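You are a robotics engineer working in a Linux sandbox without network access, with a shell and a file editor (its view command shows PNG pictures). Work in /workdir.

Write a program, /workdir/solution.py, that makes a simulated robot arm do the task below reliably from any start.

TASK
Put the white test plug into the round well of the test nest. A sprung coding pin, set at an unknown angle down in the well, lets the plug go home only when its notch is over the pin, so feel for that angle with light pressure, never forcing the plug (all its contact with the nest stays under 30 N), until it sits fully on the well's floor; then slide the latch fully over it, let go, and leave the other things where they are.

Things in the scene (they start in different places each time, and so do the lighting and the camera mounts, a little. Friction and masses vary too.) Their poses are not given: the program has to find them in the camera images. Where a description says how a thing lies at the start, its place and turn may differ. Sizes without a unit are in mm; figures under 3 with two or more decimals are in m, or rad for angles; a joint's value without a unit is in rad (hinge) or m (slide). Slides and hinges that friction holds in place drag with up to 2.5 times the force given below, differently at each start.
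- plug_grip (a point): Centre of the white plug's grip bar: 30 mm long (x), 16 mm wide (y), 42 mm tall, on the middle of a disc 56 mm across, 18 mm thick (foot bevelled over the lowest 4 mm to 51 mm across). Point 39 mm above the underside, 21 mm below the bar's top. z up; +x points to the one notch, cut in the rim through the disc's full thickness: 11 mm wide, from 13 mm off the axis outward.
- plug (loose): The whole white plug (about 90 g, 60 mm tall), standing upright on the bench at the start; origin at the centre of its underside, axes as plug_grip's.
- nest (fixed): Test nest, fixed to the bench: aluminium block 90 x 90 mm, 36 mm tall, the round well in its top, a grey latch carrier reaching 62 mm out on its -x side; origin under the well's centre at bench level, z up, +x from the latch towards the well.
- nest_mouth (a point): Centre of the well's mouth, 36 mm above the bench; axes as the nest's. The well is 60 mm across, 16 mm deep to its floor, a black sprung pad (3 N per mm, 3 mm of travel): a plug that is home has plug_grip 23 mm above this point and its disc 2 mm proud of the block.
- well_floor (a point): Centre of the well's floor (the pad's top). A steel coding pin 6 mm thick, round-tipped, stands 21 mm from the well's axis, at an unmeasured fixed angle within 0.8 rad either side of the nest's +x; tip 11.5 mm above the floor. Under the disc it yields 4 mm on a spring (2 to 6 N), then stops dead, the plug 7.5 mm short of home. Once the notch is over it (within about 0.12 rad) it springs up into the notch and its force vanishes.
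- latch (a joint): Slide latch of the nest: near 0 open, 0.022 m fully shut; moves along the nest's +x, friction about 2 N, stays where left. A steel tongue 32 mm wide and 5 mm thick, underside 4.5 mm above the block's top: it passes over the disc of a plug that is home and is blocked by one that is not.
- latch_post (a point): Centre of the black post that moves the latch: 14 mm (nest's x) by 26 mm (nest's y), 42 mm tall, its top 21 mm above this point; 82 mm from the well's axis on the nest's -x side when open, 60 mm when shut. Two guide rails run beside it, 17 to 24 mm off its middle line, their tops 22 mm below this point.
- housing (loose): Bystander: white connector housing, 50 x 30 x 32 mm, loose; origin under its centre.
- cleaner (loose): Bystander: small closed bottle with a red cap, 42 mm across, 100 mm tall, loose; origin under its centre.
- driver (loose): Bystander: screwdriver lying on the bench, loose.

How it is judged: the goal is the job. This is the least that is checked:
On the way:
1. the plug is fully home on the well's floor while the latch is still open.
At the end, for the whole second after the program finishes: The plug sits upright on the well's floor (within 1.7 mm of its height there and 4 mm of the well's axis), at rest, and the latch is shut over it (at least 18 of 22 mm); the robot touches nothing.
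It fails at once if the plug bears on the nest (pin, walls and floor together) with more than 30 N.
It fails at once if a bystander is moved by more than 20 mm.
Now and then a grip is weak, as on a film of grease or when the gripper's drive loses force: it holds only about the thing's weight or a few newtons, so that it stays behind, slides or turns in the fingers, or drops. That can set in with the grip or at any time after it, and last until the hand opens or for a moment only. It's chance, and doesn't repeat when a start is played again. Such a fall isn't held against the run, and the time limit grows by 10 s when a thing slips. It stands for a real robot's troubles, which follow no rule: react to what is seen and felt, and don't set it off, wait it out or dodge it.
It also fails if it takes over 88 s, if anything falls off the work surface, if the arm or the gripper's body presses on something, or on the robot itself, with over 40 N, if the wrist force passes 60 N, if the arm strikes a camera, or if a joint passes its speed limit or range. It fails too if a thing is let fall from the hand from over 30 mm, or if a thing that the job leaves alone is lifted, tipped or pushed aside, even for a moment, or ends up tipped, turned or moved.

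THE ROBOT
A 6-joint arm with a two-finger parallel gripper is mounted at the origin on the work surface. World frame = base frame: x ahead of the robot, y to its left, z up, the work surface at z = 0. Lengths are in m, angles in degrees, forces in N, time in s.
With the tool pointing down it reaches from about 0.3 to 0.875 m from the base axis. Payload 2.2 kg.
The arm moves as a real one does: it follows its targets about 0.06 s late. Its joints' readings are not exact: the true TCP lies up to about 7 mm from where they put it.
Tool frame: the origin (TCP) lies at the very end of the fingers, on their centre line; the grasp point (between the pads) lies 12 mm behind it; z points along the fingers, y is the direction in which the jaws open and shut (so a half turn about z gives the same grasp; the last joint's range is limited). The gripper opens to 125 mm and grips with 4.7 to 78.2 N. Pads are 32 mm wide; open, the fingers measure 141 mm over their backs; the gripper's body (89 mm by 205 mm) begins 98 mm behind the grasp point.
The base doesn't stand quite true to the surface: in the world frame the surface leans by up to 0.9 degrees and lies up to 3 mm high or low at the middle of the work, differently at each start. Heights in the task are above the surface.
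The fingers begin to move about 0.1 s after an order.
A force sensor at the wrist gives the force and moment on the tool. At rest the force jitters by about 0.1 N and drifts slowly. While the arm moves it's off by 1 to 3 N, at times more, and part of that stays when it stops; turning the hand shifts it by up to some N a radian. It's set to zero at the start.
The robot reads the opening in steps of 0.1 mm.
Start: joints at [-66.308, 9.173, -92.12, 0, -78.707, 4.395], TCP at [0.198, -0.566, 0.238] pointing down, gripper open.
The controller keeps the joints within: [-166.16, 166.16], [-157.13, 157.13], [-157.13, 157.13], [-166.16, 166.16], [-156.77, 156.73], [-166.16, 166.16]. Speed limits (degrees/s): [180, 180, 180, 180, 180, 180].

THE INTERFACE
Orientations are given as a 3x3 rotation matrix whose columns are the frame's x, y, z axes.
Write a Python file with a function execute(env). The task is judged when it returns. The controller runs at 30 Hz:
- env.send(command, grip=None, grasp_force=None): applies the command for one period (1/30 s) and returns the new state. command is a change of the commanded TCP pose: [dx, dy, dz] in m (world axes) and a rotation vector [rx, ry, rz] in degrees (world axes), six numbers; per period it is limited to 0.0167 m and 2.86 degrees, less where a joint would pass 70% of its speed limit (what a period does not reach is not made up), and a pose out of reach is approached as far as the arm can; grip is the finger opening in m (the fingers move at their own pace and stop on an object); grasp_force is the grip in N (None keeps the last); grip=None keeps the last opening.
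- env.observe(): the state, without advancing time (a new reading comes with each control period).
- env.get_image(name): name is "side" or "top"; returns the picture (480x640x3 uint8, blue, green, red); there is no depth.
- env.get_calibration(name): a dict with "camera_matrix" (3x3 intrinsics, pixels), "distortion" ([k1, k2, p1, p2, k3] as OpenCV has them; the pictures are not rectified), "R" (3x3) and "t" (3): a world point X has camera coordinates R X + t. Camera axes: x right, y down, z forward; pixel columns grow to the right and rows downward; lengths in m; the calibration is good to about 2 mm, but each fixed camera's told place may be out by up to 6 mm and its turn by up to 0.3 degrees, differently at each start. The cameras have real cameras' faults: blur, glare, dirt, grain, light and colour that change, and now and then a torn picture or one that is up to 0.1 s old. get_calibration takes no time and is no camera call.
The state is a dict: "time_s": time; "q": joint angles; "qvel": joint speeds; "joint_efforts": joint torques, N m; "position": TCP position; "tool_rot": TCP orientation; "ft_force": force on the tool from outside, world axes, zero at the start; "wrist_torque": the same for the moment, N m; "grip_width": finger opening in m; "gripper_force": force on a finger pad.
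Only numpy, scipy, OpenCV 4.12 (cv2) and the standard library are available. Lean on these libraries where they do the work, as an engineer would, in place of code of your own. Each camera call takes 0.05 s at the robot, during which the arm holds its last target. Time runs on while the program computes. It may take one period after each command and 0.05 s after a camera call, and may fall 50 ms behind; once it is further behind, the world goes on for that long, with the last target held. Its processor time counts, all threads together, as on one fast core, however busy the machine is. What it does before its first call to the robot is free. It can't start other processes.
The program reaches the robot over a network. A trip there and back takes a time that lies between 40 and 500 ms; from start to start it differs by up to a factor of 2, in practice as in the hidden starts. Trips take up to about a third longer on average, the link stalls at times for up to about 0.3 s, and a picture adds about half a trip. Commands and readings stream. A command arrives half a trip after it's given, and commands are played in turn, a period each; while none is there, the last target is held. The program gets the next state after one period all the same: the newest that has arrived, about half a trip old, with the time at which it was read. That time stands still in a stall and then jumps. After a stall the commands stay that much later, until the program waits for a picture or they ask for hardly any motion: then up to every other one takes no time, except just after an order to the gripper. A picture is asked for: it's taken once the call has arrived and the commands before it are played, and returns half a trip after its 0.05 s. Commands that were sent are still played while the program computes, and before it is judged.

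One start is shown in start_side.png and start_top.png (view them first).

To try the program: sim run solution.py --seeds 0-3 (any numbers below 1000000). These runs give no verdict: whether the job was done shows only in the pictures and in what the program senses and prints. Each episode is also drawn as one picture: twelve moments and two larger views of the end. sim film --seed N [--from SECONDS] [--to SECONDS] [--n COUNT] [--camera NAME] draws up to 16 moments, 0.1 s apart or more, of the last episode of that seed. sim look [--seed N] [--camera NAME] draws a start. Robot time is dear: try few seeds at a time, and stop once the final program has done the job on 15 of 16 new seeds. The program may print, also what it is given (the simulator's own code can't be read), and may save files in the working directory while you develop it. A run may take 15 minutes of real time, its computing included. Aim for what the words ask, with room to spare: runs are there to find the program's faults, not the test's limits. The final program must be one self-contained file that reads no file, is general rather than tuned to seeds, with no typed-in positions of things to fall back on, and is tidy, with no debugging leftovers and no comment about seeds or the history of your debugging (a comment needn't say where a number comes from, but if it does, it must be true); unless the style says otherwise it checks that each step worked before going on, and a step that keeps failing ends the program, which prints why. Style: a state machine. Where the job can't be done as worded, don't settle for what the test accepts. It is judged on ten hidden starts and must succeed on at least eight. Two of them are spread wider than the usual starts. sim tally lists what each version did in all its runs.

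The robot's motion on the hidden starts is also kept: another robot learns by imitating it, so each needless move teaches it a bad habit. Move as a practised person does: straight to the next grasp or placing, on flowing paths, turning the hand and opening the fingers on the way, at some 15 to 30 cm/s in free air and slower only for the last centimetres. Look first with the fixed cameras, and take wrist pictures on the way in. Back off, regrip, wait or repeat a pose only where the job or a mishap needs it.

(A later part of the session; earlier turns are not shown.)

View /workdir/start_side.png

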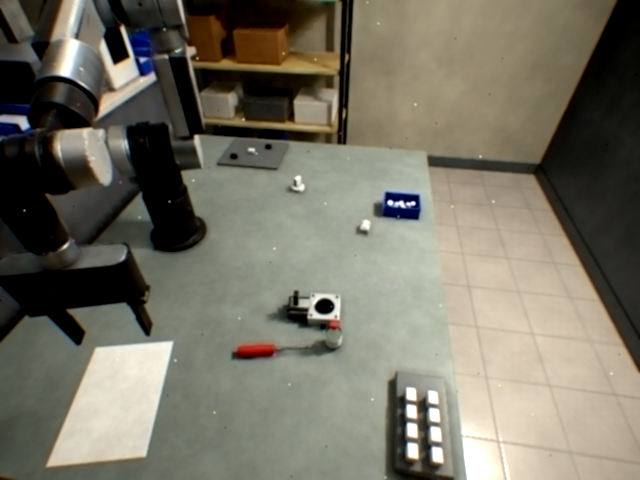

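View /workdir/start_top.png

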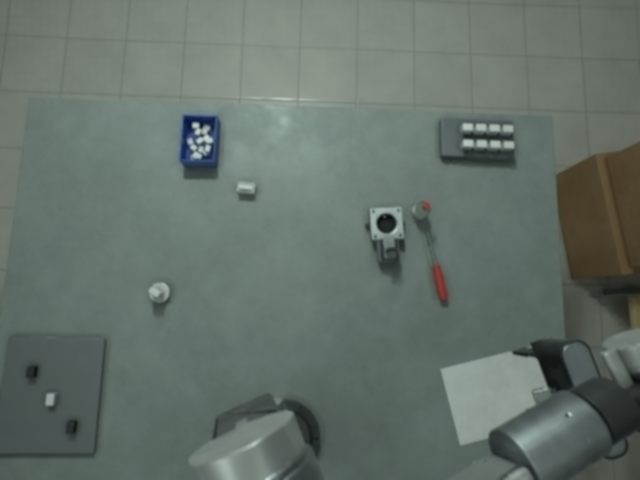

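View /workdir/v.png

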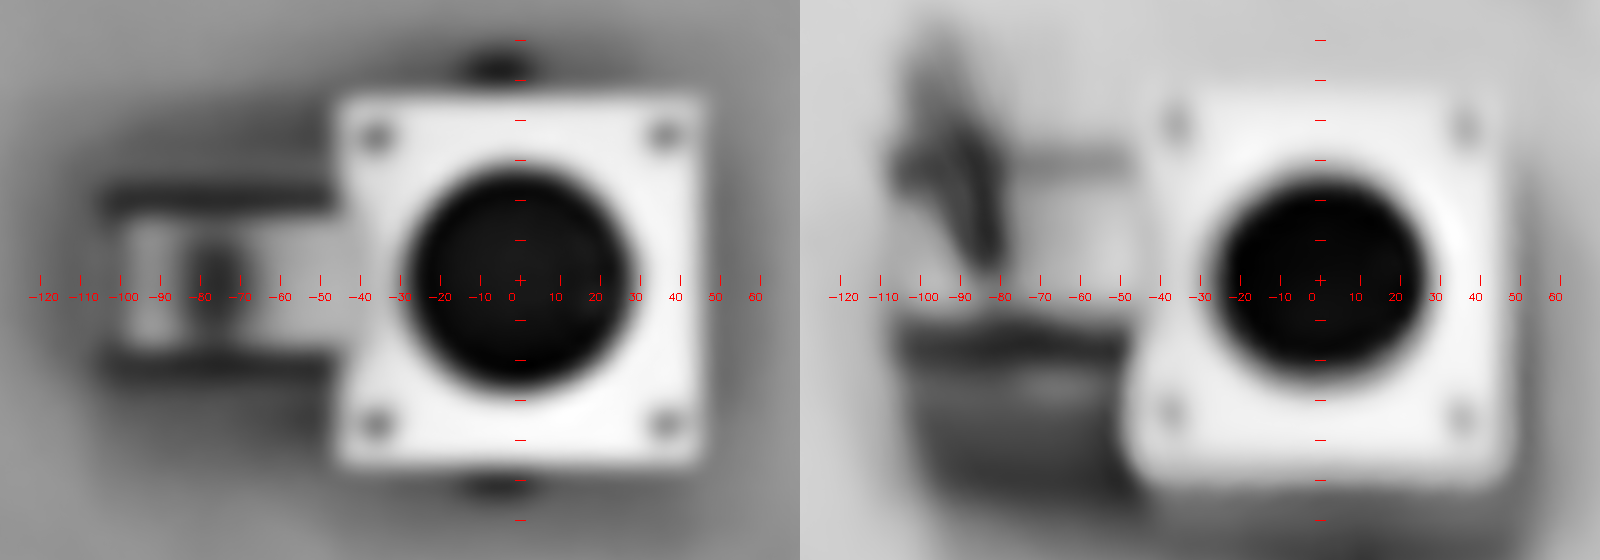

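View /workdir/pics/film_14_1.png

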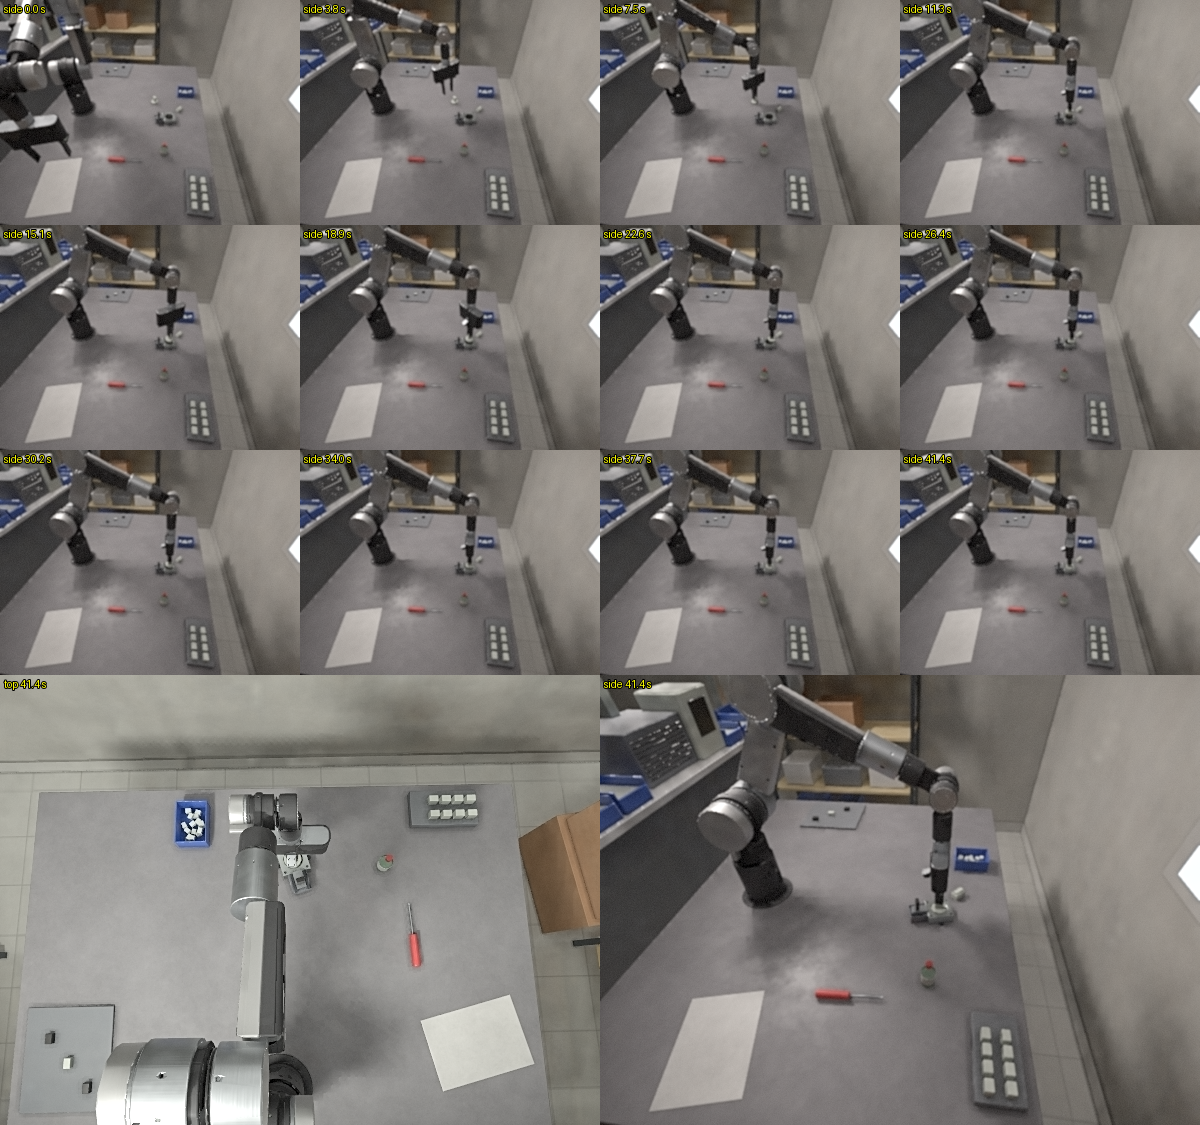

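```bash
cd /workdir; cat > probe2.py <<'E'
import numpy as np, pickle
def execute(env):
    d={'top':[],'side':[]}
    for i in range(30):
        for n in d: d[n].append(env.get_image(n))
    pickle.dump(d,open('data/still.pkl','wb'))
E
sim run probe2.py --seeds 12; python - <<'E'
import pickle,cv2,numpy as np
d=pickle.load(open('data/still.pkl','rb'))
o=[]
for n in d:
    g=np.array([cv2.cvtColor(i,6) for i in d[n]],np.float32); m=np.median(g,0)
    hp=lambda a:cv2.GaussianBlur(a,(0,0),1)-cv2.GaussianBlur(a,(0,0),5)
    e=np.array([np.abs(hp(x)-hp(m)).mean() for x in g]); print(n,e.round(2),g.mean((1,2)).round(0))
    print(np.array([cv2.phaseCorrelate(x,m)[0] for x in g]).round(2).T)
    k=e.argmax(); o.append(np.hstack([g[k],np.clip(128+3*(g[k]-m),0,255)]))
cv2.imwrite('v.png',np.vstack(o).astype(np.uint8))
E
```

View /workdir/v.png

```text
seed 12: ran (15.91 s, 0.33 s of it while the program computed)
  peaks (forces smoothed over 0.04 s; joint_speed as a share of its limit): {'wrist_N': 0.81, 'joint_speed': 0.0}
1 run
top [0.25 0.23 0.23 0.22 0.22 0.22 0.22 0.22 0.22 0.22 0.23 0.22 0.22 0.22
 0.22 0.22 0.22 0.22 0.22 0.22 0.22 0.22 0.22 0.22 0.22 0.22 0.22 0.22
 0.22 0.22] [121. 121. 121. 121. 121. 121. 121. 121. 121. 121. 121. 121. 121. 121.
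 121. 121. 121. 121. 121. 121. 121. 121. 121. 121. 121. 121. 121. 121.
 121. 121.]
[[ 0.04 -0.02  0.01 -0.   -0.01  0.   -0.01  0.01 -0.    0.   -0.02  0.
  -0.    0.   -0.   -0.   -0.01 -0.01  0.   -0.   -0.01 -0.    0.   -0.
  -0.    0.    0.01 -0.   -0.01  0.  ]
 [ 0.01  0.   -0.   -0.    0.    0.    0.    0.    0.    0.   -0.   -0.
   0.    0.01  0.01  0.01  0.    0.   -0.   -0.   -0.   -0.    0.01 -0.
  -0.   -0.    0.   -0.   -0.01 -0.  ]]
side [0.93 1.   1.09 1.   1.03 0.92 0.92 0.99 0.98 1.07 1.03 1.06 0.95 0.91
 0.9  0.96 1.03 1.06 1.08 0.98 0.9  0.97 0.94 1.01 1.08 0.98 1.01 0.9
 0.94 0.92] [114. 116. 112. 109. 109. 110. 114. 116. 116. 113. 109. 110. 109. 113.
 111. 115. 115. 110. 111. 109. 111. 115. 115. 115. 111. 109. 109. 110.
 115. 114.]
[[-0.    0.03  0.01  0.01  0.02  0.01  0.01  0.01  0.02  0.01  0.01  0.01
   0.01  0.01  0.02  0.01  0.01  0.01  0.01  0.01  0.    0.02  0.01  0.02
   0.01  0.01  0.01  0.01  0.01  0.01]
 [-0.    0.02 -0.01 -0.01 -0.01 -0.    0.01  0.01  0.01 -0.01 -0.01 -0.
  -0.01  0.01 -0.    0.01 -0.   -0.01 -0.01 -0.01 -0.    0.01  0.01  0.01
  -0.   -0.01 -0.01 -0.    0.01  0.01]]
```

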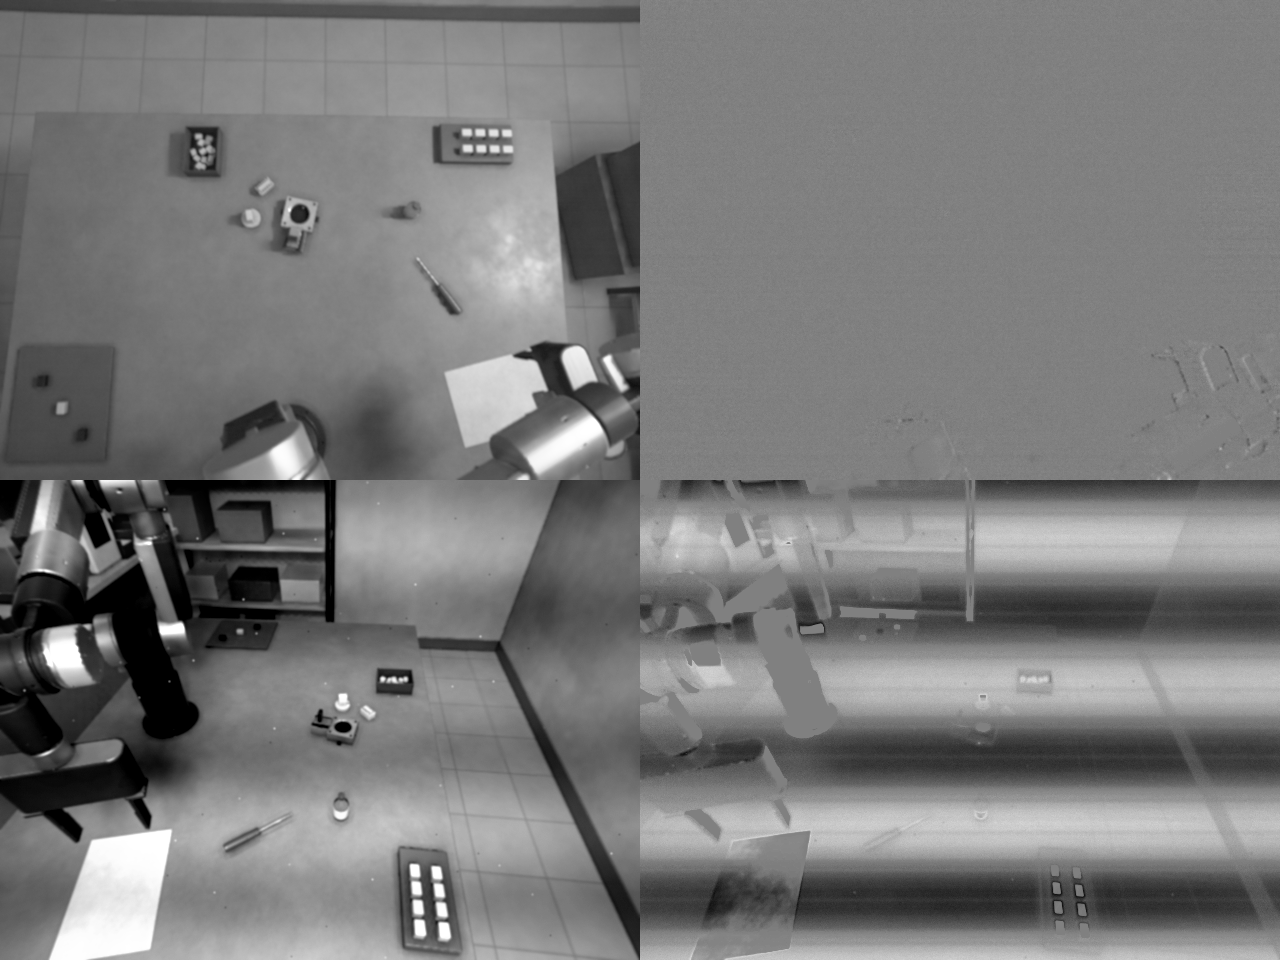

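```bash
cd /workdir; cat > solution.py <<'E'
"""Seat the coded test plug in its nest by feel, then shut the latch.

States: look -> reach -> grip -> carry -> align -> lower -> turn -> seat -> release -> latch.
Mishaps lead through withdraw, look_again, regrip or set_down and back into that chain.
Lengths are in m, angles in rad, forces in N.
"""
from collections import Counter, deque

import cv2
import numpy as np
from scipy.spatial.transform import Rotation

cv2.setNumThreads(1)

MM = 1e-3
PERIOD = 1 / 30

# The things, as the task gives them.
DISC_H, PLUG_H = 18 * MM, 60 * MM
BLOCK_H, PIN_H = 36 * MM, 31.5 * MM
PIN_RANGE, NOTCH_PLAY = 0.8, 0.12
POST_OPEN, POST_HALF, LATCH_STROKE = 82 * MM, 7 * MM, 22 * MM

# The robot, as the task gives it.
START_POSITION, START_YAW = np.array([0.198, -0.566, 0.238]), np.radians(-66.308 - 4.395)
PAD_HALF = 16 * MM
WRIST_RANGE = np.radians(155)

# The motions.
GRIP_H = 30 * MM            # fingertips above the plug's underside
OPEN, GRIP_FORCE = 52 * MM, 40.0
CLEAR_H = 135 * MM          # above the tallest thing on the bench
HOVER = 18 * MM             # plug above the block when it is lined up
GUARD = 7 * MM              # plug above the block when feeling begins
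FEEL_SPEED, FEEL_LEAD = 5 * MM, 2.2 * MM
TURN_SPEED, TURN_LEAD = 0.38, 0.15
PUSH_SPEED, PUSH_LEAD = 10 * MM, 6 * MM


class Failure(Exception):
    """The job cannot go on; the text says why."""


def rot2(angle):
    return np.array([[np.cos(angle), -np.sin(angle)], [np.sin(angle), np.cos(angle)]])


def heading(angle):
    return np.array([np.cos(angle), np.sin(angle)])


def wrap(angle):
    return (angle + np.pi) % (2 * np.pi) - np.pi


def norm(vector):
    return float(np.linalg.norm(vector))


# ---------------------------------------------------------------- seeing

class Camera:
    """A fixed camera with radial distortion."""

    def __init__(self, calibration):
        self.matrix, self.distortion, self.R, self.t = (
            np.array(calibration[key], float) for key in ("camera_matrix", "distortion", "R", "t"))
        self.centre = -self.R.T @ self.t

    def project(self, points):
        local = np.asarray(points) @ self.R.T + self.t
        flat = local[..., :2] / local[..., 2:]
        r2 = (flat * flat).sum(-1, keepdims=True)
        k1, k2, _, _, k3 = self.distortion
        return flat * (1 + r2 * (k1 + r2 * (k2 + r2 * k3))) * self.matrix.diagonal()[:2] + self.matrix[:2, 2]


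def box(x0, x1, y0, y1):
    """Outline of a rectangle given in mm."""
    return np.array([[x0, y0], [x1, y0], [x1, y1], [x0, y1]], float) * MM


def circle(radius, count=20, at=(0, 0), gap=0.0):
    """Outline of a circle given in mm, left open by the angle `gap` either side of +x."""
    angles = np.linspace(gap, 2 * np.pi - gap, count, endpoint=gap > 0)
    return (heading(angles).T * radius + at) * MM


DISC = np.vstack([circle(28, 18, gap=np.arcsin(5.5 / 28)), box(13, 13, -5.5, 5.5)[[0, 2]]])
BAR = box(-15, 15, -8, 8)
BLOCK = box(-45, 45, -45, 45)


class Sketch:
    """A window of a picture, to be compared with a painted model.

    Each kind of face is a layer whose brightness is fitted, so only shapes have to be known.
    `before` is an earlier picture that shows what lies behind the model.
    """
    FINE = 3
    GAMMA = 1.6
    BLUR = 1.0

    def __init__(self, camera, image, centre, half, before=None):
        self.camera, self.size = camera, 2 * half + 1
        middle = np.round(camera.project(centre))
        self.corner = middle - half

        def window(picture):
            grey = cv2.cvtColor(picture, cv2.COLOR_BGR2GRAY)
            return (cv2.getRectSubPix(grey, (self.size,) * 2, tuple(middle)).ravel() + 20.0) / 275

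        self.level = window(image)
        self.clipped = self.level > 0.96
        self.weight = 275 / self.GAMMA * self.level ** (1 - self.GAMMA)
        u, v = (a.ravel() for a in np.meshgrid(*[np.linspace(-1, 1, self.size)] * 2))
        self.ground = np.c_[np.ones_like(u), u, v, u * u, u * v, v * v]
        if before is not None:
            self.ground = np.c_[self.ground[:, :3], self.ground * window(before)[:, None] ** self.GAMMA]
        self.begin((0, 0), 0)

    def begin(self, xy, yaw):
        self.labels = np.zeros((self.size * self.FINE,) * 2, np.uint8)
        self.shades = [{}]
        self.xy, self.axes = np.asarray(xy), rot2(yaw)

    def _place(self, outline, z):
        return np.c_[outline @ self.axes.T + self.xy, np.full(len(outline), z)]

    def _pixels(self, points):
        uv = (self.camera.project(points) - self.corner + 0.5) * self.FINE - 0.5
        return np.round(uv * 16).astype(np.int32)

    def _fill(self, pixels, shade, within=None):
        self.shades.append(shade)
        label = len(self.shades) - 1
        if within is None:
            cv2.fillPoly(self.labels, [pixels], label, shift=4)
        else:
            mask = cv2.fillPoly(np.zeros_like(self.labels), [pixels], 1, shift=4)
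            self.labels[(mask > 0) & (self.labels == within)] = label
        return label

    def face(self, outline, z, name):
        self._fill(self._pixels(self._place(outline, z)), {name: 1})

    def prism(self, outline, z0, z1, top, side=None):
        """Paint an upright prism; its sides are shaded by their direction if they have a name."""
        base = self._place(outline, z0)
        low, high = self._pixels(base), self._pixels(self._place(outline, z1))
        after = np.roll(np.arange(len(base)), -1)
        edge = base[after, :2] - base[:, :2]
        normal = edge[:, ::-1] * [1, -1] / np.linalg.norm(edge, axis=1, keepdims=True)
        sight = self.camera.centre[:2] - base[:, :2] - edge / 2
        quads = np.stack([low, low[after], high[after], high], 1)
        order = np.argsort(-(sight * sight).sum(1))
        for i in order[(sight * normal).sum(1)[order] > 0]:
            shade = {side: 1, side + " x": normal[i, 0], side + " y": normal[i, 1]} if side else {top: 1}
            self._fill(quads[i], shade)
        return self._fill(high, {top: 1})

    def shadow(self, outline, z0, z1, z, light, name, within=None):
        """Paint a prism's shadow at height z; `light` is the shadow's run per unit of height."""
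        base, run = self._place(outline, z), np.r_[light, 0]
        ends = np.vstack([base + run * (z0 - z), base + run * (z1 - z)])
        self._fill(cv2.convexHull(self._pixels(ends)), {name: 1}, within)

    def residual(self):
        """Grey levels that the painted model leaves unexplained."""
        column = {name: i for i, name in enumerate(sorted(set().union(*self.shades)))}
        table = np.zeros((len(self.shades), len(column) + 1), np.float32)
        table[0, -1] = 1
        for row, shade in zip(table, self.shades):
            for name, value in shade.items():
                row[column[name]] = value
        layers = cv2.resize(table.take(self.labels, axis=0), (self.size,) * 2, interpolation=cv2.INTER_AREA)
        layers = cv2.GaussianBlur(layers, (0, 0), self.BLUR).reshape(self.size ** 2, -1)
        basis = np.hstack([layers[:, :-1], layers[:, -1:] * self.ground]) * self.weight[:, None]
        target = self.level ** self.GAMMA * self.weight
        used = np.ones(len(target), bool)
        for _ in range(3 if self.clipped.any() else 1):
            rows = basis[used]
            gains = np.linalg.solve(rows.T @ rows + 50 * np.eye(rows.shape[1]), rows.T @ target[used])
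            error = target - basis @ gains
            used = ~self.clipped | (error > 0)      # a clipped pixel may be brighter than it shows
        return error * used


def draw_plug(sketch, xy, yaw, light, z):
    sketch.begin(xy, yaw)
    sketch.shadow(DISC, z, z + DISC_H, z, light, "shadow")
    sketch.shadow(BAR, z + DISC_H, z + PLUG_H, z, light, "shadow")
    disc = sketch.prism(DISC, z + 2 * MM, z + DISC_H, "disc", "side")
    sketch.shadow(BAR, z + DISC_H, z + PLUG_H, z + DISC_H, light, "shaded disc", disc)
    sketch.prism(BAR, z + DISC_H, z + PLUG_H, "bar", "side")
    return sketch.residual()


def draw_nest(sketch, xy, yaw, light):
    sketch.begin(xy, yaw)
    carrier = box(-107, -45, -30, 30)
    sketch.shadow(BLOCK, 0, BLOCK_H, 0, light, "shadow")
    sketch.shadow(carrier, 0, 40 * MM, 0, light, "shadow")
    sketch.prism(carrier, 0, 38 * MM, "carrier", "carrier side")
    sketch.prism(BLOCK, 0, BLOCK_H, "block", "block side")
    sketch.face(circle(29), BLOCK_H, "well")
    for side in (-1, 1):
        sketch.face(circle(3, 6, (36, 36 * side)), BLOCK_H, "screw")
        sketch.face(circle(3, 6, (-36, 36 * side)), BLOCK_H, "screw")
        sketch.face(box(-105, -45, 20.5 * side - 3.5, 20.5 * side + 3.5), 44 * MM, "rail")
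    sketch.face(box(-100, -40, -16, 16), 45.5 * MM, "tongue")
    sketch.prism(box(-89, -75, -13, 13), 45.5 * MM, 87.5 * MM, "post")
    return sketch.residual()


def draw_well(sketch, xy, yaw, radius):
    """The well's mouth alone, with a free radius: glare makes it look smaller."""
    sketch.begin(xy, yaw)
    sketch.face(circle(radius / MM), BLOCK_H, "well")
    rim = np.hypot(*np.meshgrid(*[np.linspace(-1, 1, sketch.size)] * 2)).ravel()
    return sketch.residual() * (rim < 1)


def draw_held(sketch, xy, yaw, z, offset, tip):
    """The plug between the fingers, `offset` along its bar from their middle, their tips `tip` above its foot."""
    sketch.begin(xy, yaw)
    sketch.prism(DISC * 0.93, z, z + 3 * MM, "disc", "side")
    sketch.prism(DISC, z + 3 * MM, z + DISC_H, "disc", "side")
    near = np.sign((sketch.camera.centre[:2] - xy) @ sketch.axes[:, 1])
    far_finger, near_finger = (box(-16, 16, 12 * k - 4, 12 * k + 4) - [offset, 0] for k in (-near, near))
    sketch.prism(far_finger, z + tip, z + 0.15, "finger")
    sketch.prism(BAR, z + DISC_H, z + PLUG_H, "bar", "bar side")
    sketch.prism(near_finger, z + tip, z + 0.15, "finger")
    return sketch.residual()


def cost(residual):
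    return float(residual @ residual)


def refine(residual, start, steps, rounds=6):
    """Gauss-Newton with difference steps wide enough to bridge a painted model's graininess."""
    x, steps = np.array(start, float), np.array(steps, float)
    error = residual(x)
    for _ in range(rounds):
        slope = np.stack([(residual(x + d) - residual(x - d)) / 2 for d in np.diag(steps)], 1)
        move = np.clip(-np.linalg.lstsq(slope, error, rcond=0.02)[0], -4, 4)
        trial, scale = min(((residual(x + k * move * steps), k) for k in (1.0, 2.0, 0.4)), key=lambda t: cost(t[0]))
        if cost(trial) >= cost(error):
            break
        x, error = x + scale * move * steps, trial
        if np.abs(scale * move).max() < 0.2:
            break
    return x, cost(error)


CELL = 3 * MM
GRID = np.stack(np.meshgrid(np.arange(0.2, 0.87, CELL), np.arange(-0.5, 0.6, CELL), indexing="ij"), -1)


def distance_from(xy):
    return np.linalg.norm(GRID - xy, axis=-1)


def plan_view(camera, image, z):
    """The picture as a map of the plane at height z, over GRID."""
    uv = camera.project(np.dstack([GRID, np.full(GRID.shape[:2], z)])).astype(np.float32)
    return cv2.remap(image, uv, None, cv2.INTER_LINEAR, borderMode=cv2.BORDER_REPLICATE).astype(np.float32)


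def ring_steps(plan, bright_radius, dark_radius):
    """Per cell, the sorted contrasts between two circles around it, in twelve directions."""
    log = cv2.GaussianBlur(np.log(plan.mean(-1) + 15), (0, 0), 0.8)

    def shifted(radius, angle):
        return np.roll(log, -np.round(radius / CELL * heading(angle)).astype(int), (0, 1))

    angles = np.arange(12) * np.pi / 6
    return np.sort(np.dstack([shifted(bright_radius, a) - shifted(dark_radius, a) for a in angles]), -1)


def peaks(score, count):
    """Places and heights of the highest separate peaks of a map."""
    found = []
    for _ in range(count):
        cell = np.unravel_index(np.argmax(score), score.shape)
        found.append((GRID[cell], score[cell]))
        score = np.where(distance_from(GRID[cell]) < 40 * MM, -np.inf, score)
    return found


class Eyes:
    """Finds the nest and the plug with the two fixed cameras."""

    def __init__(self, env):
        self.env = env
        self.top, self.side = (Camera(env.get_calibration(name)) for name in ("top", "side"))
        self.first_top = self.first_side = None
        self.well = self.well_top = self.well_side = self.nest_yaw = self.light = None
        self.tall = np.empty((0, 2))

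    def find_nest(self):
        """Take the first pictures and place the nest in them; True if it is there."""
        top, side = self.first_top, self.first_side = self.env.get_image("top"), self.env.get_image("side")
        from_top, from_side = (ring_steps(plan_view(camera, image, BLOCK_H), 38 * MM, 20 * MM)[..., :4].mean(-1)
                               for camera, image in ((self.top, top), (self.side, side)))
        both = np.maximum(from_top, 0) * np.maximum(cv2.dilate(from_side, np.ones((13, 13), np.uint8)), 0)
        (xy, strength), = peaks(both, 1)
        if strength < 0.08:
            return False

        sketch = Sketch(self.top, top, np.r_[xy, BLOCK_H], 44)
        yaw = min(np.arange(-12, 12) * np.pi / 12, key=lambda a: cost(draw_nest(sketch, xy, a, (0, 0))))
        sketch = Sketch(self.top, top, np.r_[xy - 28 * MM * heading(yaw), BLOCK_H], 33)
        light = min(0.6 * heading(np.arange(8) * np.pi / 4).T, key=lambda l: cost(draw_nest(sketch, xy, yaw, l)))
        fit, _ = refine(lambda x: draw_nest(sketch, x[:2], x[2], x[3:]), [*xy, yaw, *light],
                        [MM, MM, 0.02, 0.08, 0.08], 5)
        self.well_top, self.nest_yaw, self.light = fit[:2], fit[2], fit[3:]

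        (xy, _), = peaks(np.where(distance_from(self.well_top) < 28 * MM, from_side, -np.inf), 1)
        sketch = Sketch(self.side, side, np.r_[xy, BLOCK_H], 11)
        fit, _ = refine(lambda x: draw_well(sketch, x[:2], self.nest_yaw, x[2]), [*xy, 28 * MM], [MM] * 3)
        self.well_side = fit[:2]
        self.well = self.blend(self.well_top)

        blue, green, red = cv2.split(plan_view(self.top, top, 0.1))
        post = self.well - POST_OPEN * heading(self.nest_yaw)
        self.tall = np.vstack([post, GRID[red > 1.25 * np.maximum(blue, green) + 10]])
        return True

    def blend(self, xy):
        """Move a place seen from the top part of the way to where the side camera would put it."""
        return xy + (self.well_side - self.well_top) * [0.45, 0.25]

    def find_plug(self, image, likely_yaw):
        """Place and yaw of the plug standing on the bench, or None."""
        plan = plan_view(self.top, image, DISC_H)
        score = ring_steps(plan, 22 * MM, 35 * MM)[..., 2:6].mean(-1)
        blue = (plan[..., 0] > 1.2 * plan[..., 1:].max(-1) + 15).astype(np.uint8)
        in_bin = cv2.dilate(cv2.morphologyEx(blue, cv2.MORPH_CLOSE, np.ones((27, 27), np.uint8)), np.ones((7, 7), np.uint8))
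        score[(in_bin > 0) | (distance_from(self.well_top) < 65 * MM) | (np.abs(distance_from(0) - 0.57) > 0.3)] = 0
        candidates = peaks(score, 3)
        fits = [self._fit_plug(Sketch(self.top, image, np.r_[xy, 25 * MM], 16), xy, 0.0, likely_yaw)
                for xy, strength in candidates if strength > max(0.03, 0.5 * candidates[0][1])]
        return self._best(fits, 0.6)

    def find_plug_on_nest(self, image, likely_yaw):
        """Place and yaw of the plug in the well or on the block, or None."""
        z = PIN_H - 4 * MM
        sketch = Sketch(self.top, image, np.r_[self.well_top, BLOCK_H], 32, self.first_top)
        places = GRID[::2, ::2][distance_from(self.well_top)[::2, ::2] < 50 * MM]
        xy = min(places, key=lambda p: cost(draw_plug(sketch, p, likely_yaw, (0, 0), z)))
        sketch = Sketch(self.top, image, np.r_[xy, z + 25 * MM], 16, self.first_top)
        return self._best([self._fit_plug(sketch, xy, z, likely_yaw)], 0.5)

    def _best(self, fits, least):
        if not fits or max(fit[0] for fit in fits) < least:
            return None
        _, xy, yaw = max(fits, key=lambda fit: fit[0])
        return self.blend(xy), yaw

    def _fit_plug(self, sketch, xy, z, likely_yaw):
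        """The share of the window that the plug's model explains, its place and its yaw."""
        def residual(x):
            return draw_plug(sketch, x[:2], x[2], x[3:], z)

        def doubt(yaw):     # the notch is taken to face the other way only if it clearly does
            return 1.5 if abs(wrap(yaw - likely_yaw)) > np.pi / 2 else 1.0

        bare = cost(sketch.residual())
        steps = [MM, MM, 0.08, 0.08, 0.08]
        x = np.r_[xy, likely_yaw, self.light]
        for _ in range(2):
            x[2] = min(np.arange(-12, 12) * np.pi / 12, key=lambda a: cost(residual([*x[:2], a, *x[3:]])) * doubt(a))
            x, left = refine(residual, x, steps, 4)
        return 1 - left / bare, x[:2], wrap(x[2])

    def find_held_plug(self, yaw, height):
        """Look at the plug in the hand, its foot taken to be `height` above the block.

        Returns how far it is off the well's axis, its offset along the bar from the middle of the
        fingers, and the fingertips' height above its foot.
        """
        z = BLOCK_H + height
        sketch = Sketch(self.side, self.env.get_image("side"), np.r_[self.well_side, z + 22 * MM], 19, self.first_side)

        def residual(x):
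            return draw_held(sketch, x[:2], yaw, z, x[2], x[3])

        around = np.array([[dx, dy, 0, 0] for dx in range(-10, 11, 5) for dy in range(-18, 13, 6)]) * MM
        start = min(np.r_[self.well_side, 0, GRIP_H] + around, key=lambda x: cost(residual(x)))
        fit, _ = refine(residual, start, [MM, MM, MM, 1.5 * MM], 8)
        return fit[:2] - self.well_side, fit[2], fit[3]


# ---------------------------------------------------------------- moving

def rounded(points, radius):
    """Dense points along a polyline whose corners are cut by parabolas."""
    points = np.array(points, float)
    t = np.linspace(0, 1, 40)[:, None]
    pieces, last = [], points[0]
    for i in range(1, len(points) - 1):
        corner, ends = points[i], []
        for j in (i - 1, i + 1):
            leg = points[j] - corner
            share = 1.0 if j in (0, len(points) - 1) else 0.5
            ends.append(corner + leg * min(share, radius[i - 1] / max(norm(leg), 1e-9)))
        pieces += [last + (ends[0] - last) * t, (1 - t) ** 2 * ends[0] + 2 * t * (1 - t) * corner + t ** 2 * ends[1]]
        last = ends[1]
    path = np.vstack(pieces + [last + (points[-1] - last) * t])
    return path[np.r_[True, np.linalg.norm(np.diff(path, axis=0), axis=1) > 1e-7]]


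def timed(path, speed, end_speed, acceleration=0.55):
    """Times at the points of a path, for a motion that eases in, out and round its bends."""
    legs = np.diff(path, axis=0)
    length = np.linalg.norm(legs, axis=1)
    bend = np.linalg.norm(np.diff(legs / length[:, None], axis=0), axis=1) / (length[1:] + length[:-1]) * 2
    limit = np.r_[0, np.minimum(speed, np.sqrt(1.5 * acceleration / np.maximum(bend, 1e-6))), end_speed]
    for i in range(len(length)):
        limit[i + 1] = min(limit[i + 1], np.sqrt(limit[i] ** 2 + 2 * acceleration * length[i]))
    for i in reversed(range(len(length))):
        limit[i] = min(limit[i], np.sqrt(limit[i + 1] ** 2 + 2 * acceleration * length[i]))
    return np.r_[0, np.cumsum(2 * length / (limit[1:] + limit[:-1]))]


class Arm:
    """The hand, pointing down: its commanded place and yaw, and the newest readings."""

    def __init__(self, env):
        self.env, self.state = env, env.observe()
        self.target, self.target_yaw = START_POSITION.copy(), START_YAW
        self.forces = deque([self.state["ft_force"]], maxlen=30)
        self.torques = deque([self.state["wrist_torque"]], maxlen=30)

    @property
    def position(self):
        return np.array(self.state["position"])

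    @property
    def yaw(self):
        x_axis = np.asarray(self.state["tool_rot"])[:, 0]
        return self.target_yaw + wrap(np.arctan2(x_axis[1], x_axis[0]) - self.target_yaw)

    @property
    def width(self):
        return self.state["grip_width"]

    def force(self, count=2):
        return np.mean(list(self.forces)[-count:], axis=0)

    def torque(self, count=3):
        return np.mean(list(self.torques)[-count:], axis=0)

    def step(self, shift=(0, 0, 0), turn=0.0, grip=None):
        """Play one period; True if it brought a new reading."""
        last = self.state["time_s"]
        self.state = self.env.send([*shift, 0, 0, np.degrees(turn)], grip, GRIP_FORCE)
        self.target, self.target_yaw = self.target + shift, self.target_yaw + turn
        fresh = self.state["time_s"] > last
        if fresh:
            self.forces.append(self.state["ft_force"])
            self.torques.append(self.state["wrist_torque"])
        return fresh

    def wait(self, seconds, until=lambda: False):
        for _ in range(round(seconds / PERIOD)):
            if until():
                return True
            self.step()
        return until()

    def set_fingers(self, width, seconds):
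        for opening in np.linspace(self.width, width, round(seconds / PERIOD) + 1)[1:]:
            self.step(grip=opening)

    def travel(self, points, radius=(), yaw=None, speed=0.28, end_speed=0.0, turning=(0.0, 1.0),
               grip=None, abort=lambda: False):
        """Flow through the points; False if aborted.

        The hand turns during the part `turning` of the time, and the fingers are set as that begins.
        """
        path = rounded([self.target, *points], radius)
        if len(path) < 3:
            return True
        times = timed(path, speed, end_speed)
        first_yaw = self.target_yaw
        turn = 0.0 if yaw is None else yaw - first_yaw
        span = turning[1] - turning[0]
        count = int(np.ceil(max(times[-1], 1.5 * abs(turn) / 1.4 / span) / PERIOD))
        shift = np.zeros(3)
        for share in np.arange(1, count + 1) / count:
            if abort():
                for fade in np.linspace(0.85, 0, 7):
                    self.step(shift * fade)
                return False
            shift = np.array([np.interp(share * times[-1], times, axis) for axis in path.T]) - self.target
            u = np.clip((share - turning[0]) / span, 0, 1)
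            self.step(shift, first_yaw + turn * u * u * (3 - 2 * u) - self.target_yaw, grip if u > 0 else None)
        return True


def give_way(load):
    """One period's sideways move that eases a force from the well's wall."""
    size = norm(load[:2])
    return load[:2] / max(size, 1e-9) * np.clip(size - 1.2, 0, 6) * 0.8 * MM * PERIOD


def paced(speed, lead, most):
    """One period's advance, cut to a creep once the command is `most` ahead of the readings."""
    return speed * PERIOD * (1.0 if lead < most else 0.2)


# ---------------------------------------------------------------- the job

class Job:
    """The state machine: each state is a method that returns the next state."""
    MOST_VISITS = 5

    def __init__(self, env):
        self.env, self.arm, self.eyes = env, Arm(env), Eyes(env)
        self.plug = self.plug_yaw = None    # where the plug waits to be gripped
        self.plug_z = 0.0
        self.free_spot = None               # bench that is known to be clear
        self.notch_turn = 0.0               # the notch's yaw less the hand's
        self.offset = 0.0                   # plug's axis along the hand's x
        self.mouth_z = None                 # the hand's height when the plug's foot is level with the block
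        self.mouth_felt = False
        self.nudge = np.zeros(2)
        self.pin_z = None                   # the hand's height when the plug touches the pin
        self.sense = 1                      # direction of the search for the pin
        self.reversals = 0
        self.tare = np.zeros(3)
        self.sag = 0.0                      # read height less commanded height, at rest

    def run(self):
        visits, state = Counter(), self.look
        while state:
            name = state.__name__
            visits[name] += 1
            if visits[name] > self.MOST_VISITS:
                raise Failure(f"the step '{name}' keeps failing")
            self.say(name)
            state = state()
        self.say("done: the plug is home and the latch is shut")

    def say(self, text):
        print(f"{self.arm.state['time_s']:5.1f} s  {text}")

    def dropped(self):
        return self.arm.width < 12 * MM

    def load(self):
        return self.arm.force() - self.tare

    def plug_offset(self, yaw):
        return self.offset * heading(yaw)

    def turn_about_plug(self, turn):
        """The hand's shift that keeps the plug's axis still during a turn."""
        yaw = self.arm.target_yaw
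        return self.plug_offset(yaw) - self.plug_offset(yaw + turn)

    def search_end(self, sense):
        """The hand's yaw that has the notch just past one end of the pin's range."""
        return self.eyes.nest_yaw + sense * (PIN_RANGE + NOTCH_PLAY + 0.05)

    def carry_path(self, goal, low):
        """Points from the hand's place up, across and down to the goal, clear of tall things."""
        start = self.arm.target
        line = np.linspace(start[:2], goal[:2], 60)
        nearest = np.linalg.norm(line[:, None] - self.eyes.tall, axis=-1).min()
        z = low if nearest > 62 * MM else GRIP_H + 120 * MM
        return [np.r_[start[:2], z], np.r_[goal[:2], z], goal]

    def press(self, lowest):
        """Go down gently, giving way to the walls, until something resists from below.

        Returns its kind, told by how far it yields, and the hand's height where it began:
        'sprung' (the pin), 'firm' (the floor's pad), 'hard', or else 'nothing' or 'dropped'.
        """
        arm, onset, stuck = self.arm, None, 0
        while not self.dropped():
            load, z = self.load(), arm.position[2]
            up, side = load[2], norm(load[:2])
            if up < 2.0 or side > max(2.2, 0.45 * up):
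                onset = None
            elif onset is None and up > 2.5:
                onset = z
            give = 0.0 if onset is None else onset - z
            if up > 6.0 and give > 0.55 * MM:
                return "firm", onset
            if up < 5.2 and give > 1.3 * MM:
                return "sprung", onset
            stuck = stuck + 1 if up > 6.0 else 0
            if stuck > (45 if side > 0.25 * up else 8):
                return "hard", z
            if z < lowest:
                return "nothing", z
            drop = paced(FEEL_SPEED * (1.0 if up < 1.5 else 0.6), z - self.sag - arm.target[2], FEEL_LEAD)
            if up > 12.0:
                drop = -2 * MM * PERIOD
            elif up > 6.0 or side > 4.0:
                drop = 0.0
            arm.step(np.r_[give_way(load), -drop])
        return "dropped", None

    # -- the main chain

    def look(self):
        if not self.eyes.find_nest():
            self.say("no nest in the pictures")
            return self.look
        found = self.eyes.find_plug(self.eyes.first_top, self.eyes.nest_yaw)
        if found is None:
            self.say("no plug in the pictures")
            return self.look
        self.plug, self.plug_yaw = found
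        self.free_spot = self.plug
        return self.reach

    def reach(self):
        """Swing over everything and come down with the fingers either side of the bar."""
        arm = self.arm
        bearing = np.arctan2(self.plug[1], self.plug[0])
        yaw = bearing + wrap(self.plug_yaw - bearing)
        self.notch_turn = 0.0
        if abs(yaw - bearing) > WRIST_RANGE:
            self.notch_turn = np.pi
            yaw = bearing + wrap(self.plug_yaw - np.pi - bearing)
        points, radius = [np.r_[self.plug, CLEAR_H], np.r_[self.plug, self.plug_z + GRIP_H]], [55 * MM]
        middle = (arm.target + points[0]) / 2
        if norm(middle[:2]) < 0.42 and norm(arm.target[:2] - self.plug) > 0.4:
            points.insert(0, np.r_[middle[:2] * 0.45 / norm(middle[:2]), middle[2]])
            radius.insert(0, 0.4)
        arm.travel(points, radius, yaw, turning=(0.0, 0.8), grip=OPEN)
        return self.grip

    def grip(self):
        arm = self.arm
        arm.set_fingers(8 * MM, 0.3)
        arm.step(grip=0.0)
        arm.wait(1.2, lambda: arm.state["gripper_force"] > 0.5 * GRIP_FORCE and arm.width < 18 * MM)
        if not 14 * MM < arm.width < 18.5 * MM:
            self.say(f"the fingers did not close on the bar (opening {arm.width / MM:.1f} mm)")
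            return self.withdraw
        if arm.state["gripper_force"] < 0.25 * GRIP_FORCE:
            self.say("the grip is weak")
            return self.regrip
        return self.set_down if self.plug_z > 0 or self.notch_turn else self.carry

    def carry(self):
        """Take the plug over the well, turned to the end of the pin's range that the side camera sees best."""
        arm, eyes = self.arm, self.eyes
        sight = eyes.well - eyes.side.centre[:2]
        self.sense = -min((-1, 1), key=lambda end: abs(heading(self.search_end(end)) @ sight))
        self.mouth_z, self.mouth_felt = arm.target[2] + BLOCK_H, False
        self.nudge, self.offset, self.reversals = np.zeros(2), 0.0, 0
        start, lost_at = arm.target.copy(), []

        def lost():
            if self.dropped():
                lost_at.append(arm.position)
            return bool(lost_at)

        goal = np.r_[eyes.well, self.mouth_z + HOVER]
        arm.travel(self.carry_path(goal, goal[2] + 22 * MM), [35 * MM, 40 * MM], self.search_end(-self.sense),
                   speed=0.22, turning=(0.2, 0.9), abort=lost)
        if not lost():
            return self.align
        if norm(lost_at[0][:2] - start[:2]) < 12 * MM:
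            self.say("the plug stayed behind")
            above = np.r_[start[:2], max(arm.target[2], start[2] + 50 * MM)]
            arm.travel([above, start], [20 * MM], self.plug_yaw, speed=0.2, turning=(0.0, 0.6), grip=OPEN)
            return self.grip
        self.say("the plug fell")
        return self.withdraw

    def align(self):
        """See how the plug hangs over the well and go down to just above it, on its axis."""
        arm = self.arm
        arm.wait(0.2)
        miss, offset, tip = self.eyes.find_held_plug(arm.target_yaw, arm.target[2] - self.mouth_z)
        arm.step()
        if self.dropped():
            self.say("the plug fell")
            return self.withdraw
        self.offset = float(np.clip(offset, -12 * MM, 12 * MM))
        self.sag, self.tare = arm.position[2] - arm.target[2], arm.force(3)
        sight = self.eyes.well_side - self.eyes.side.centre[:2]
        along = sight / norm(sight)
        if not self.mouth_felt:
            # Along the line of sight the picture cannot tell place from height, so it counts for less.
            slid = max(0.0, tip - GRIP_H - 5 * MM)
            self.mouth_z += slid
            miss = miss + along * slid * norm(sight) / (self.eyes.side.centre[2] - BLOCK_H)
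            miss = miss - 0.3 * along * ((miss - self.plug_offset(arm.target_yaw)) @ along)
        elif norm(miss) < 2.5 * MM or miss @ self.nudge > 0:
            miss = -self.nudge
        self.say(f"plug {np.round(miss / MM, 1)} mm off the well, {offset / MM:.1f} mm off the fingers' middle")
        z = self.mouth_z + (3 * MM if self.mouth_felt else GUARD)
        arm.travel([np.r_[arm.target[:2] - miss, z]], speed=0.04, end_speed=FEEL_SPEED)
        return self.lower

    def lower(self):
        """Feel down into the well until the plug rests lightly on the pin."""
        arm = self.arm
        moment = arm.torque(8)
        kind, z = self.press(self.mouth_z - 32 * MM)
        if kind == "dropped":
            self.say("the plug fell")
            return self.withdraw
        depth = self.mouth_z + self.sag - z
        self.say(f"{kind} contact {depth / MM:.1f} mm below the mouth")
        if kind == "sprung" or (kind == "firm" and depth < 10 * MM):
            self.pin_z = z + 0.5 * MM
            return self.turn
        if kind == "firm":
            return self.release
        if kind == "nothing" or depth > 12 * MM:
            return self.regrip
        # On the rim: now the height is known, and the moment shows which side of the plug is caught.
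        load, moment = arm.force(5) - self.tare, arm.torque(5) - moment
        caught = np.array([-moment[1], moment[0]]) - 0.265 * load[:2]
        self.nudge = -4 * MM * caught / max(norm(caught), 1e-9)
        self.mouth_z, self.mouth_felt = z - self.sag, True
        arm.travel([np.r_[arm.target[:2], self.mouth_z + 0.8 * HOVER]], speed=0.08)
        return self.align

    def turn(self):
        """Turn the plug on the pin until the pin's force vanishes, and centre the notch there."""
        arm, recent = self.arm, deque(maxlen=24)
        twist = arm.torque(6)[2]
        for tick in range(600):
            if self.dropped():
                return self.withdraw
            load = self.load()
            level = np.median(recent) if recent else load[2]
            if load[2] < min(level - 1.3, 0.4 * level) or abs(arm.torque()[2] - twist) > 0.25:
                break
            if self.sense * (arm.yaw - self.search_end(self.sense)) > -0.02:
                if self.reversals:
                    self.say("no notch found over the pin's range")
                    return self.regrip
                self.sense, self.reversals = -self.sense, 1
            left = max(0.0, self.sense * (self.search_end(self.sense) + 0.03 * self.sense - arm.target_yaw))
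            pace = paced(TURN_SPEED * min(1.0, (tick + 1) / 5), self.sense * (arm.target_yaw - arm.yaw), TURN_LEAD)
            turn = self.sense * min(left, pace)
            lift = 0.15 * MM * PERIOD * np.clip(load[2] - 5.5, 0, 15) * 2
            if arm.step(np.r_[give_way(load) + self.turn_about_plug(turn), lift], turn):
                recent.append(load[2])
        else:
            return self.regrip
        self.say(f"the pin gave way at {arm.yaw - self.eyes.nest_yaw:.2f} rad")
        turn = (arm.yaw + self.sense * 0.9 * NOTCH_PLAY - arm.target_yaw) / 6
        for _ in range(6):
            arm.step(np.r_[self.turn_about_plug(turn), 0], turn)
        return self.seat

    def seat(self):
        """Go down past the pin until the floor's pad answers at the right depth."""
        arm = self.arm
        self.tare[2] += np.clip(arm.force(4)[2] - self.tare[2], -1.0, 1.0)
        kind, z = self.press(self.pin_z - 30 * MM)
        if kind == "dropped":
            return self.withdraw
        depth = self.pin_z - z
        self.say(f"{kind} contact {depth / MM:.1f} mm below the pin's tip")
        if depth < 7 * MM:
            arm.travel([np.r_[arm.target[:2], self.pin_z - self.sag - 2 * MM]], speed=0.01)
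            arm.wait(0.4)
            return self.turn
        if kind == "sprung":        # yields too far for the floor: the plug is sliding in the fingers
            self.tare[2] += 1.5
            kind, _ = self.press(self.pin_z - 30 * MM)
        return self.release if kind == "firm" and depth > 9 * MM else self.regrip

    def release(self):
        """Let go and take the hand over the latch's post to just behind it, shutting the fingers on the way."""
        arm, eyes = self.arm, self.eyes
        self.well = arm.position[:2] + self.plug_offset(arm.yaw)
        for opening in np.linspace(arm.width, 36 * MM, 7)[1:]:
            arm.step((0, 0, 0.3 * MM), grip=opening)
        if not arm.wait(1.5, lambda: arm.width > 22 * MM):
            return self.release
        behind = self.well - (POST_OPEN + POST_HALF + PAD_HALF + 7 * MM) * heading(eyes.nest_yaw)
        arm.travel([np.r_[arm.target[:2], 112 * MM], np.r_[behind, 112 * MM], np.r_[behind, 66 * MM]],
                   [25 * MM, 18 * MM], eyes.nest_yaw, speed=0.2, turning=(0.35, 0.85), grip=2 * MM)
        return self.latch

    def latch(self):
        """Push the post until it meets its stop, check where that is, and leave."""
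        arm, forward = self.arm, heading(self.eyes.nest_yaw)
        shut = self.well @ forward - (POST_OPEN - LATCH_STROKE + POST_HALF + PAD_HALF)
        start, tare, touched = arm.target[:2] @ forward, None, None
        for _ in range(300):
            at = arm.position[:2] @ forward
            if tare is None and at > start + 1.5 * MM and abs(arm.position[2] - arm.target[2]) < 3 * MM:
                tare = arm.force(4)
            push = -(arm.force() - (self.tare if tare is None else tare))[:2] @ forward
            if push < 1.0:
                touched = at
            if push > 9.0 or at > shut + 12 * MM:
                break
            arm.step(np.r_[forward * paced(PUSH_SPEED, arm.target[:2] @ forward - at, PUSH_LEAD), 0])
        self.say(f"the latch stopped {(at - shut) / MM:.1f} mm from where it should, after {(at - touched) / MM:.1f} mm")
        if push > 9.0 and at > shut - 4.5 * MM:
            back = arm.target[:2] - 16 * MM * forward
            arm.travel([np.r_[back, arm.target[2]], np.r_[back, CLEAR_H]], [10 * MM], speed=0.2)
            return None
        arm.travel([np.r_[arm.target[:2] - 12 * MM * forward, arm.target[2]]], speed=0.05)
        return self.latch

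    # -- mishaps

    def regrip(self):
        """Open the hand on the plug, which stands on something, and take a fresh hold."""
        arm = self.arm
        in_well = norm(arm.target[:2] - self.eyes.well) < 30 * MM
        arm.set_fingers(40 * MM, 0.2)
        if in_well:
            self.plug_z = PIN_H - 4 * MM
            arm.travel([np.r_[arm.target[:2], self.plug_z + GRIP_H]], speed=0.05)
        arm.wait(1.0, lambda: arm.width > 36 * MM)
        return self.grip

    def set_down(self):
        """Stand a plug that may be askew in the hand on the bench, and take hold of it squarely."""
        arm = self.arm
        bearing = np.arctan2(self.free_spot[1], self.free_spot[0])
        yaw = bearing - np.sign(arm.target_yaw - bearing) * np.pi / 2 if self.notch_turn else arm.target_yaw
        goal = np.r_[self.free_spot, GRIP_H + 14 * MM]
        if not arm.travel(self.carry_path(goal, GRIP_H + BLOCK_H + 40 * MM), [25 * MM, 25 * MM], yaw,
                          speed=0.2, turning=(0.2, 0.8), abort=self.dropped):
            return self.withdraw
        arm.wait(0.5)
        self.sag, self.tare = arm.position[2] - arm.target[2], arm.force(4)
        self.press(DISC_H - 4 * MM)
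        self.plug, self.plug_yaw, self.plug_z = self.free_spot, wrap(yaw + self.notch_turn), 0.0
        if self.notch_turn:
            arm.set_fingers(OPEN, 0.2)
            arm.wait(0.3)
            arm.travel([np.r_[self.plug, CLEAR_H]])
            return self.reach
        arm.set_fingers(OPEN, 0.2)
        arm.travel([np.r_[self.plug, GRIP_H]], speed=0.05)
        arm.wait(1.0, lambda: arm.width > 45 * MM)
        return self.grip

    def withdraw(self):
        """Open the hand and swing it out of the top camera's view."""
        arm = self.arm
        self.plug_yaw = wrap(arm.yaw + self.notch_turn)
        arm.set_fingers(OPEN, 0.2)
        arm.wait(0.2)
        bearing = max(np.arctan2(arm.target[1], arm.target[0]) - 1.0, -1.15)
        arm.travel([np.r_[arm.target[:2], max(arm.target[2], CLEAR_H + 30 * MM)],
                    np.r_[0.52 * heading(bearing), 0.2]], [40 * MM])
        arm.wait(0.2)
        return self.look_again

    def look_again(self):
        image = self.env.get_image("top")
        found, self.plug_z = self.eyes.find_plug(image, self.plug_yaw), 0.0
        if found is None:
            found, self.plug_z = self.eyes.find_plug_on_nest(image, self.plug_yaw), PIN_H - 4 * MM
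        if found is None:
            self.say("no upright plug in the picture")
            return self.look_again
        self.plug, self.plug_yaw = found
        return self.reach


def execute(env):
    try:
        Job(env).run()
    except Failure as reason:
        print(f"Stopped: {reason}.")
E
cat > harness.txt <<'E'

# ---- development harness
import pickle as _pk, time as _tm
class _Env:
    def __init__(s,env): s.e=env; s.L=[]; s.P=[]; s.job=None; s.tag=''; s.mem={}
    def send(s,c,g=None,f=None):
        c,g,f=_inject(s,c,g,f)
        st=s.e.send(c,g,f); a=s.job.arm
        s.L.append(dict(st,cp=a.target+np.array(c[:3]),cy=a.target_yaw+np.radians(c[5]),tag=s.tag,tare=s.job.tare.copy())); return st
    def observe(s): return s.e.observe()
    def get_calibration(s,n): return s.e.get_calibration(n)
    def get_image(s,n):
        im=s.e.get_image(n); j=s.job
        s.P.append(dict(n=n,im=im,tag=s.tag,st=s.e.observe(),cp=j.arm.target.copy(),cy=j.arm.target_yaw,mouth=j.mouth_z,i=len(s.L))); return im
def _inject(s,c,g,f): return c,g,f
def execute(env):
    e=_Env(env); j=e.job=Job(e); say=j.say
    def s2(t):
        if ' ' not in t: e.tag=t
        else: say(t)
        if ' ' not in t: print('[%s %.1f]'%(t,j.arm.state['time_s']),end=' ')
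    j.say=s2
    try: j.run()
    except Failure as r: print('Stopped',r)
    finally:
        _pk.dump(dict(L=e.L,P=e.P,cal={n:env.get_calibration(n) for n in('top','side')},eyes={k:v for k,v in vars(j.eyes).items() if k in('well','well_top','well_side','nest_yaw')},
          job={k:v for k,v in vars(j).items() if k not in('env','arm','eyes','say')}),open('data/r%d.pkl'%(_tm.time()*1000),'wb'))
E
cat > t5.py <<'E'
from solution import *
import solution as S
import pickle,glob,time,sys
np.set_printoptions(precision=1,suppress=True,linewidth=200)
class E:
    def __init__(s,d): s.d=d
    def get_calibration(s,n): return s.d[n+'_cal']
    def get_image(s,n): return s.d[n][0]
ob=Eyes._best
def b(self,fits,least): print('   fits',[(round(f[0],2),f[1]*1e3,round(np.degrees(f[2]))) for f in fits],end=''); return ob(self,fits,least)
Eyes._best=b
for f in sorted(glob.glob('data/p*')):
    e=Eyes(E(pickle.load(open(f,'rb')))); t=time.time(); ok=e.find_nest(); t1=time.time()
    print(ok,e.well_top*1e3,(e.well_side-e.well_top)*1e3,np.degrees(e.nest_yaw).round(1),len(e.tall),end='')
    e.find_plug(e.first_top,e.nest_yaw); print(' %.2f %.2f'%(t1-t,time.time()-t1))
E
OMP_NUM_THREADS=1 python t5.py
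```

```text
True [ 506.3 -105.3] [-6.7  1. ] -16.8 253   fits [(0.96, array([567.3, 281.1]), 21), (0.32, array([222.6, 576.5]), -41)] 0.41 0.37
True [687.9 -43.7] [  5.3 -18.6] 15.6 267   fits [(0.97, array([560. , 142.9]), -46)] 0.35 0.20
True [ 594.1 -121. ] [-0.6 -6.2] 9.9 250   fits [(0.93, array([477.7, 207.5]), 5)] 0.37 0.21
True [ 514.5 -184.5] [-10.8  -1.5] 10.7 285   fits [(0.93, array([618.3, 272.9]), 10)] 0.52 0.21
True [ 642.7 -192.8] [8.4 0.9] -15.9 1   fits [(0.88, array([380.3, 216.5]), 38)] 0.30 0.18
True [ 653.1 -251.4] [-1.2  7.1] -12.3 294   fits [(0.95, array([486. , 273.8]), 31)] 0.29 0.16
True [632.5 -16.3] [-6.5  1.3] -12.1 280   fits [(0.96, array([624.1, 126.2]), 0)] 0.39 0.15
True [ 477.8 -165.2] [ 3.  -1.7] 0.6 181   fits [(0.92, array([404. , 362.1]), 1)] 0.26 0.18
True [700.4 -76.7] [-8.6  3.2] -13.3 271   fits [(0.95, array([500.2, 219.5]), 15)] 0.35 0.11
True [ 529.4 -273.9] [4.7 6. ] -3.9 284   fits [(0.94, array([597.8, 136.4]), -35)] 0.25 0.14
True [ 576.4 -213. ] [ 1.8 -3.2] -5.4 239   fits [(0.31, array([809.3, 279.7]), -72)] 0.24 0.12
True [ 503.6 -132.3] [-4.4 -1.6] 8.4 349   fits [(0.97, array([539. ,  24.6]), -27), (0.54, array([216.7, 521.7]), 46)] 0.22 0.23
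True [552.3 -96.1] [ 3.5 -2.4] -7.2 200   fits [(0.93, array([527.1, 163.1]), 3)] 0.24 0.13
```

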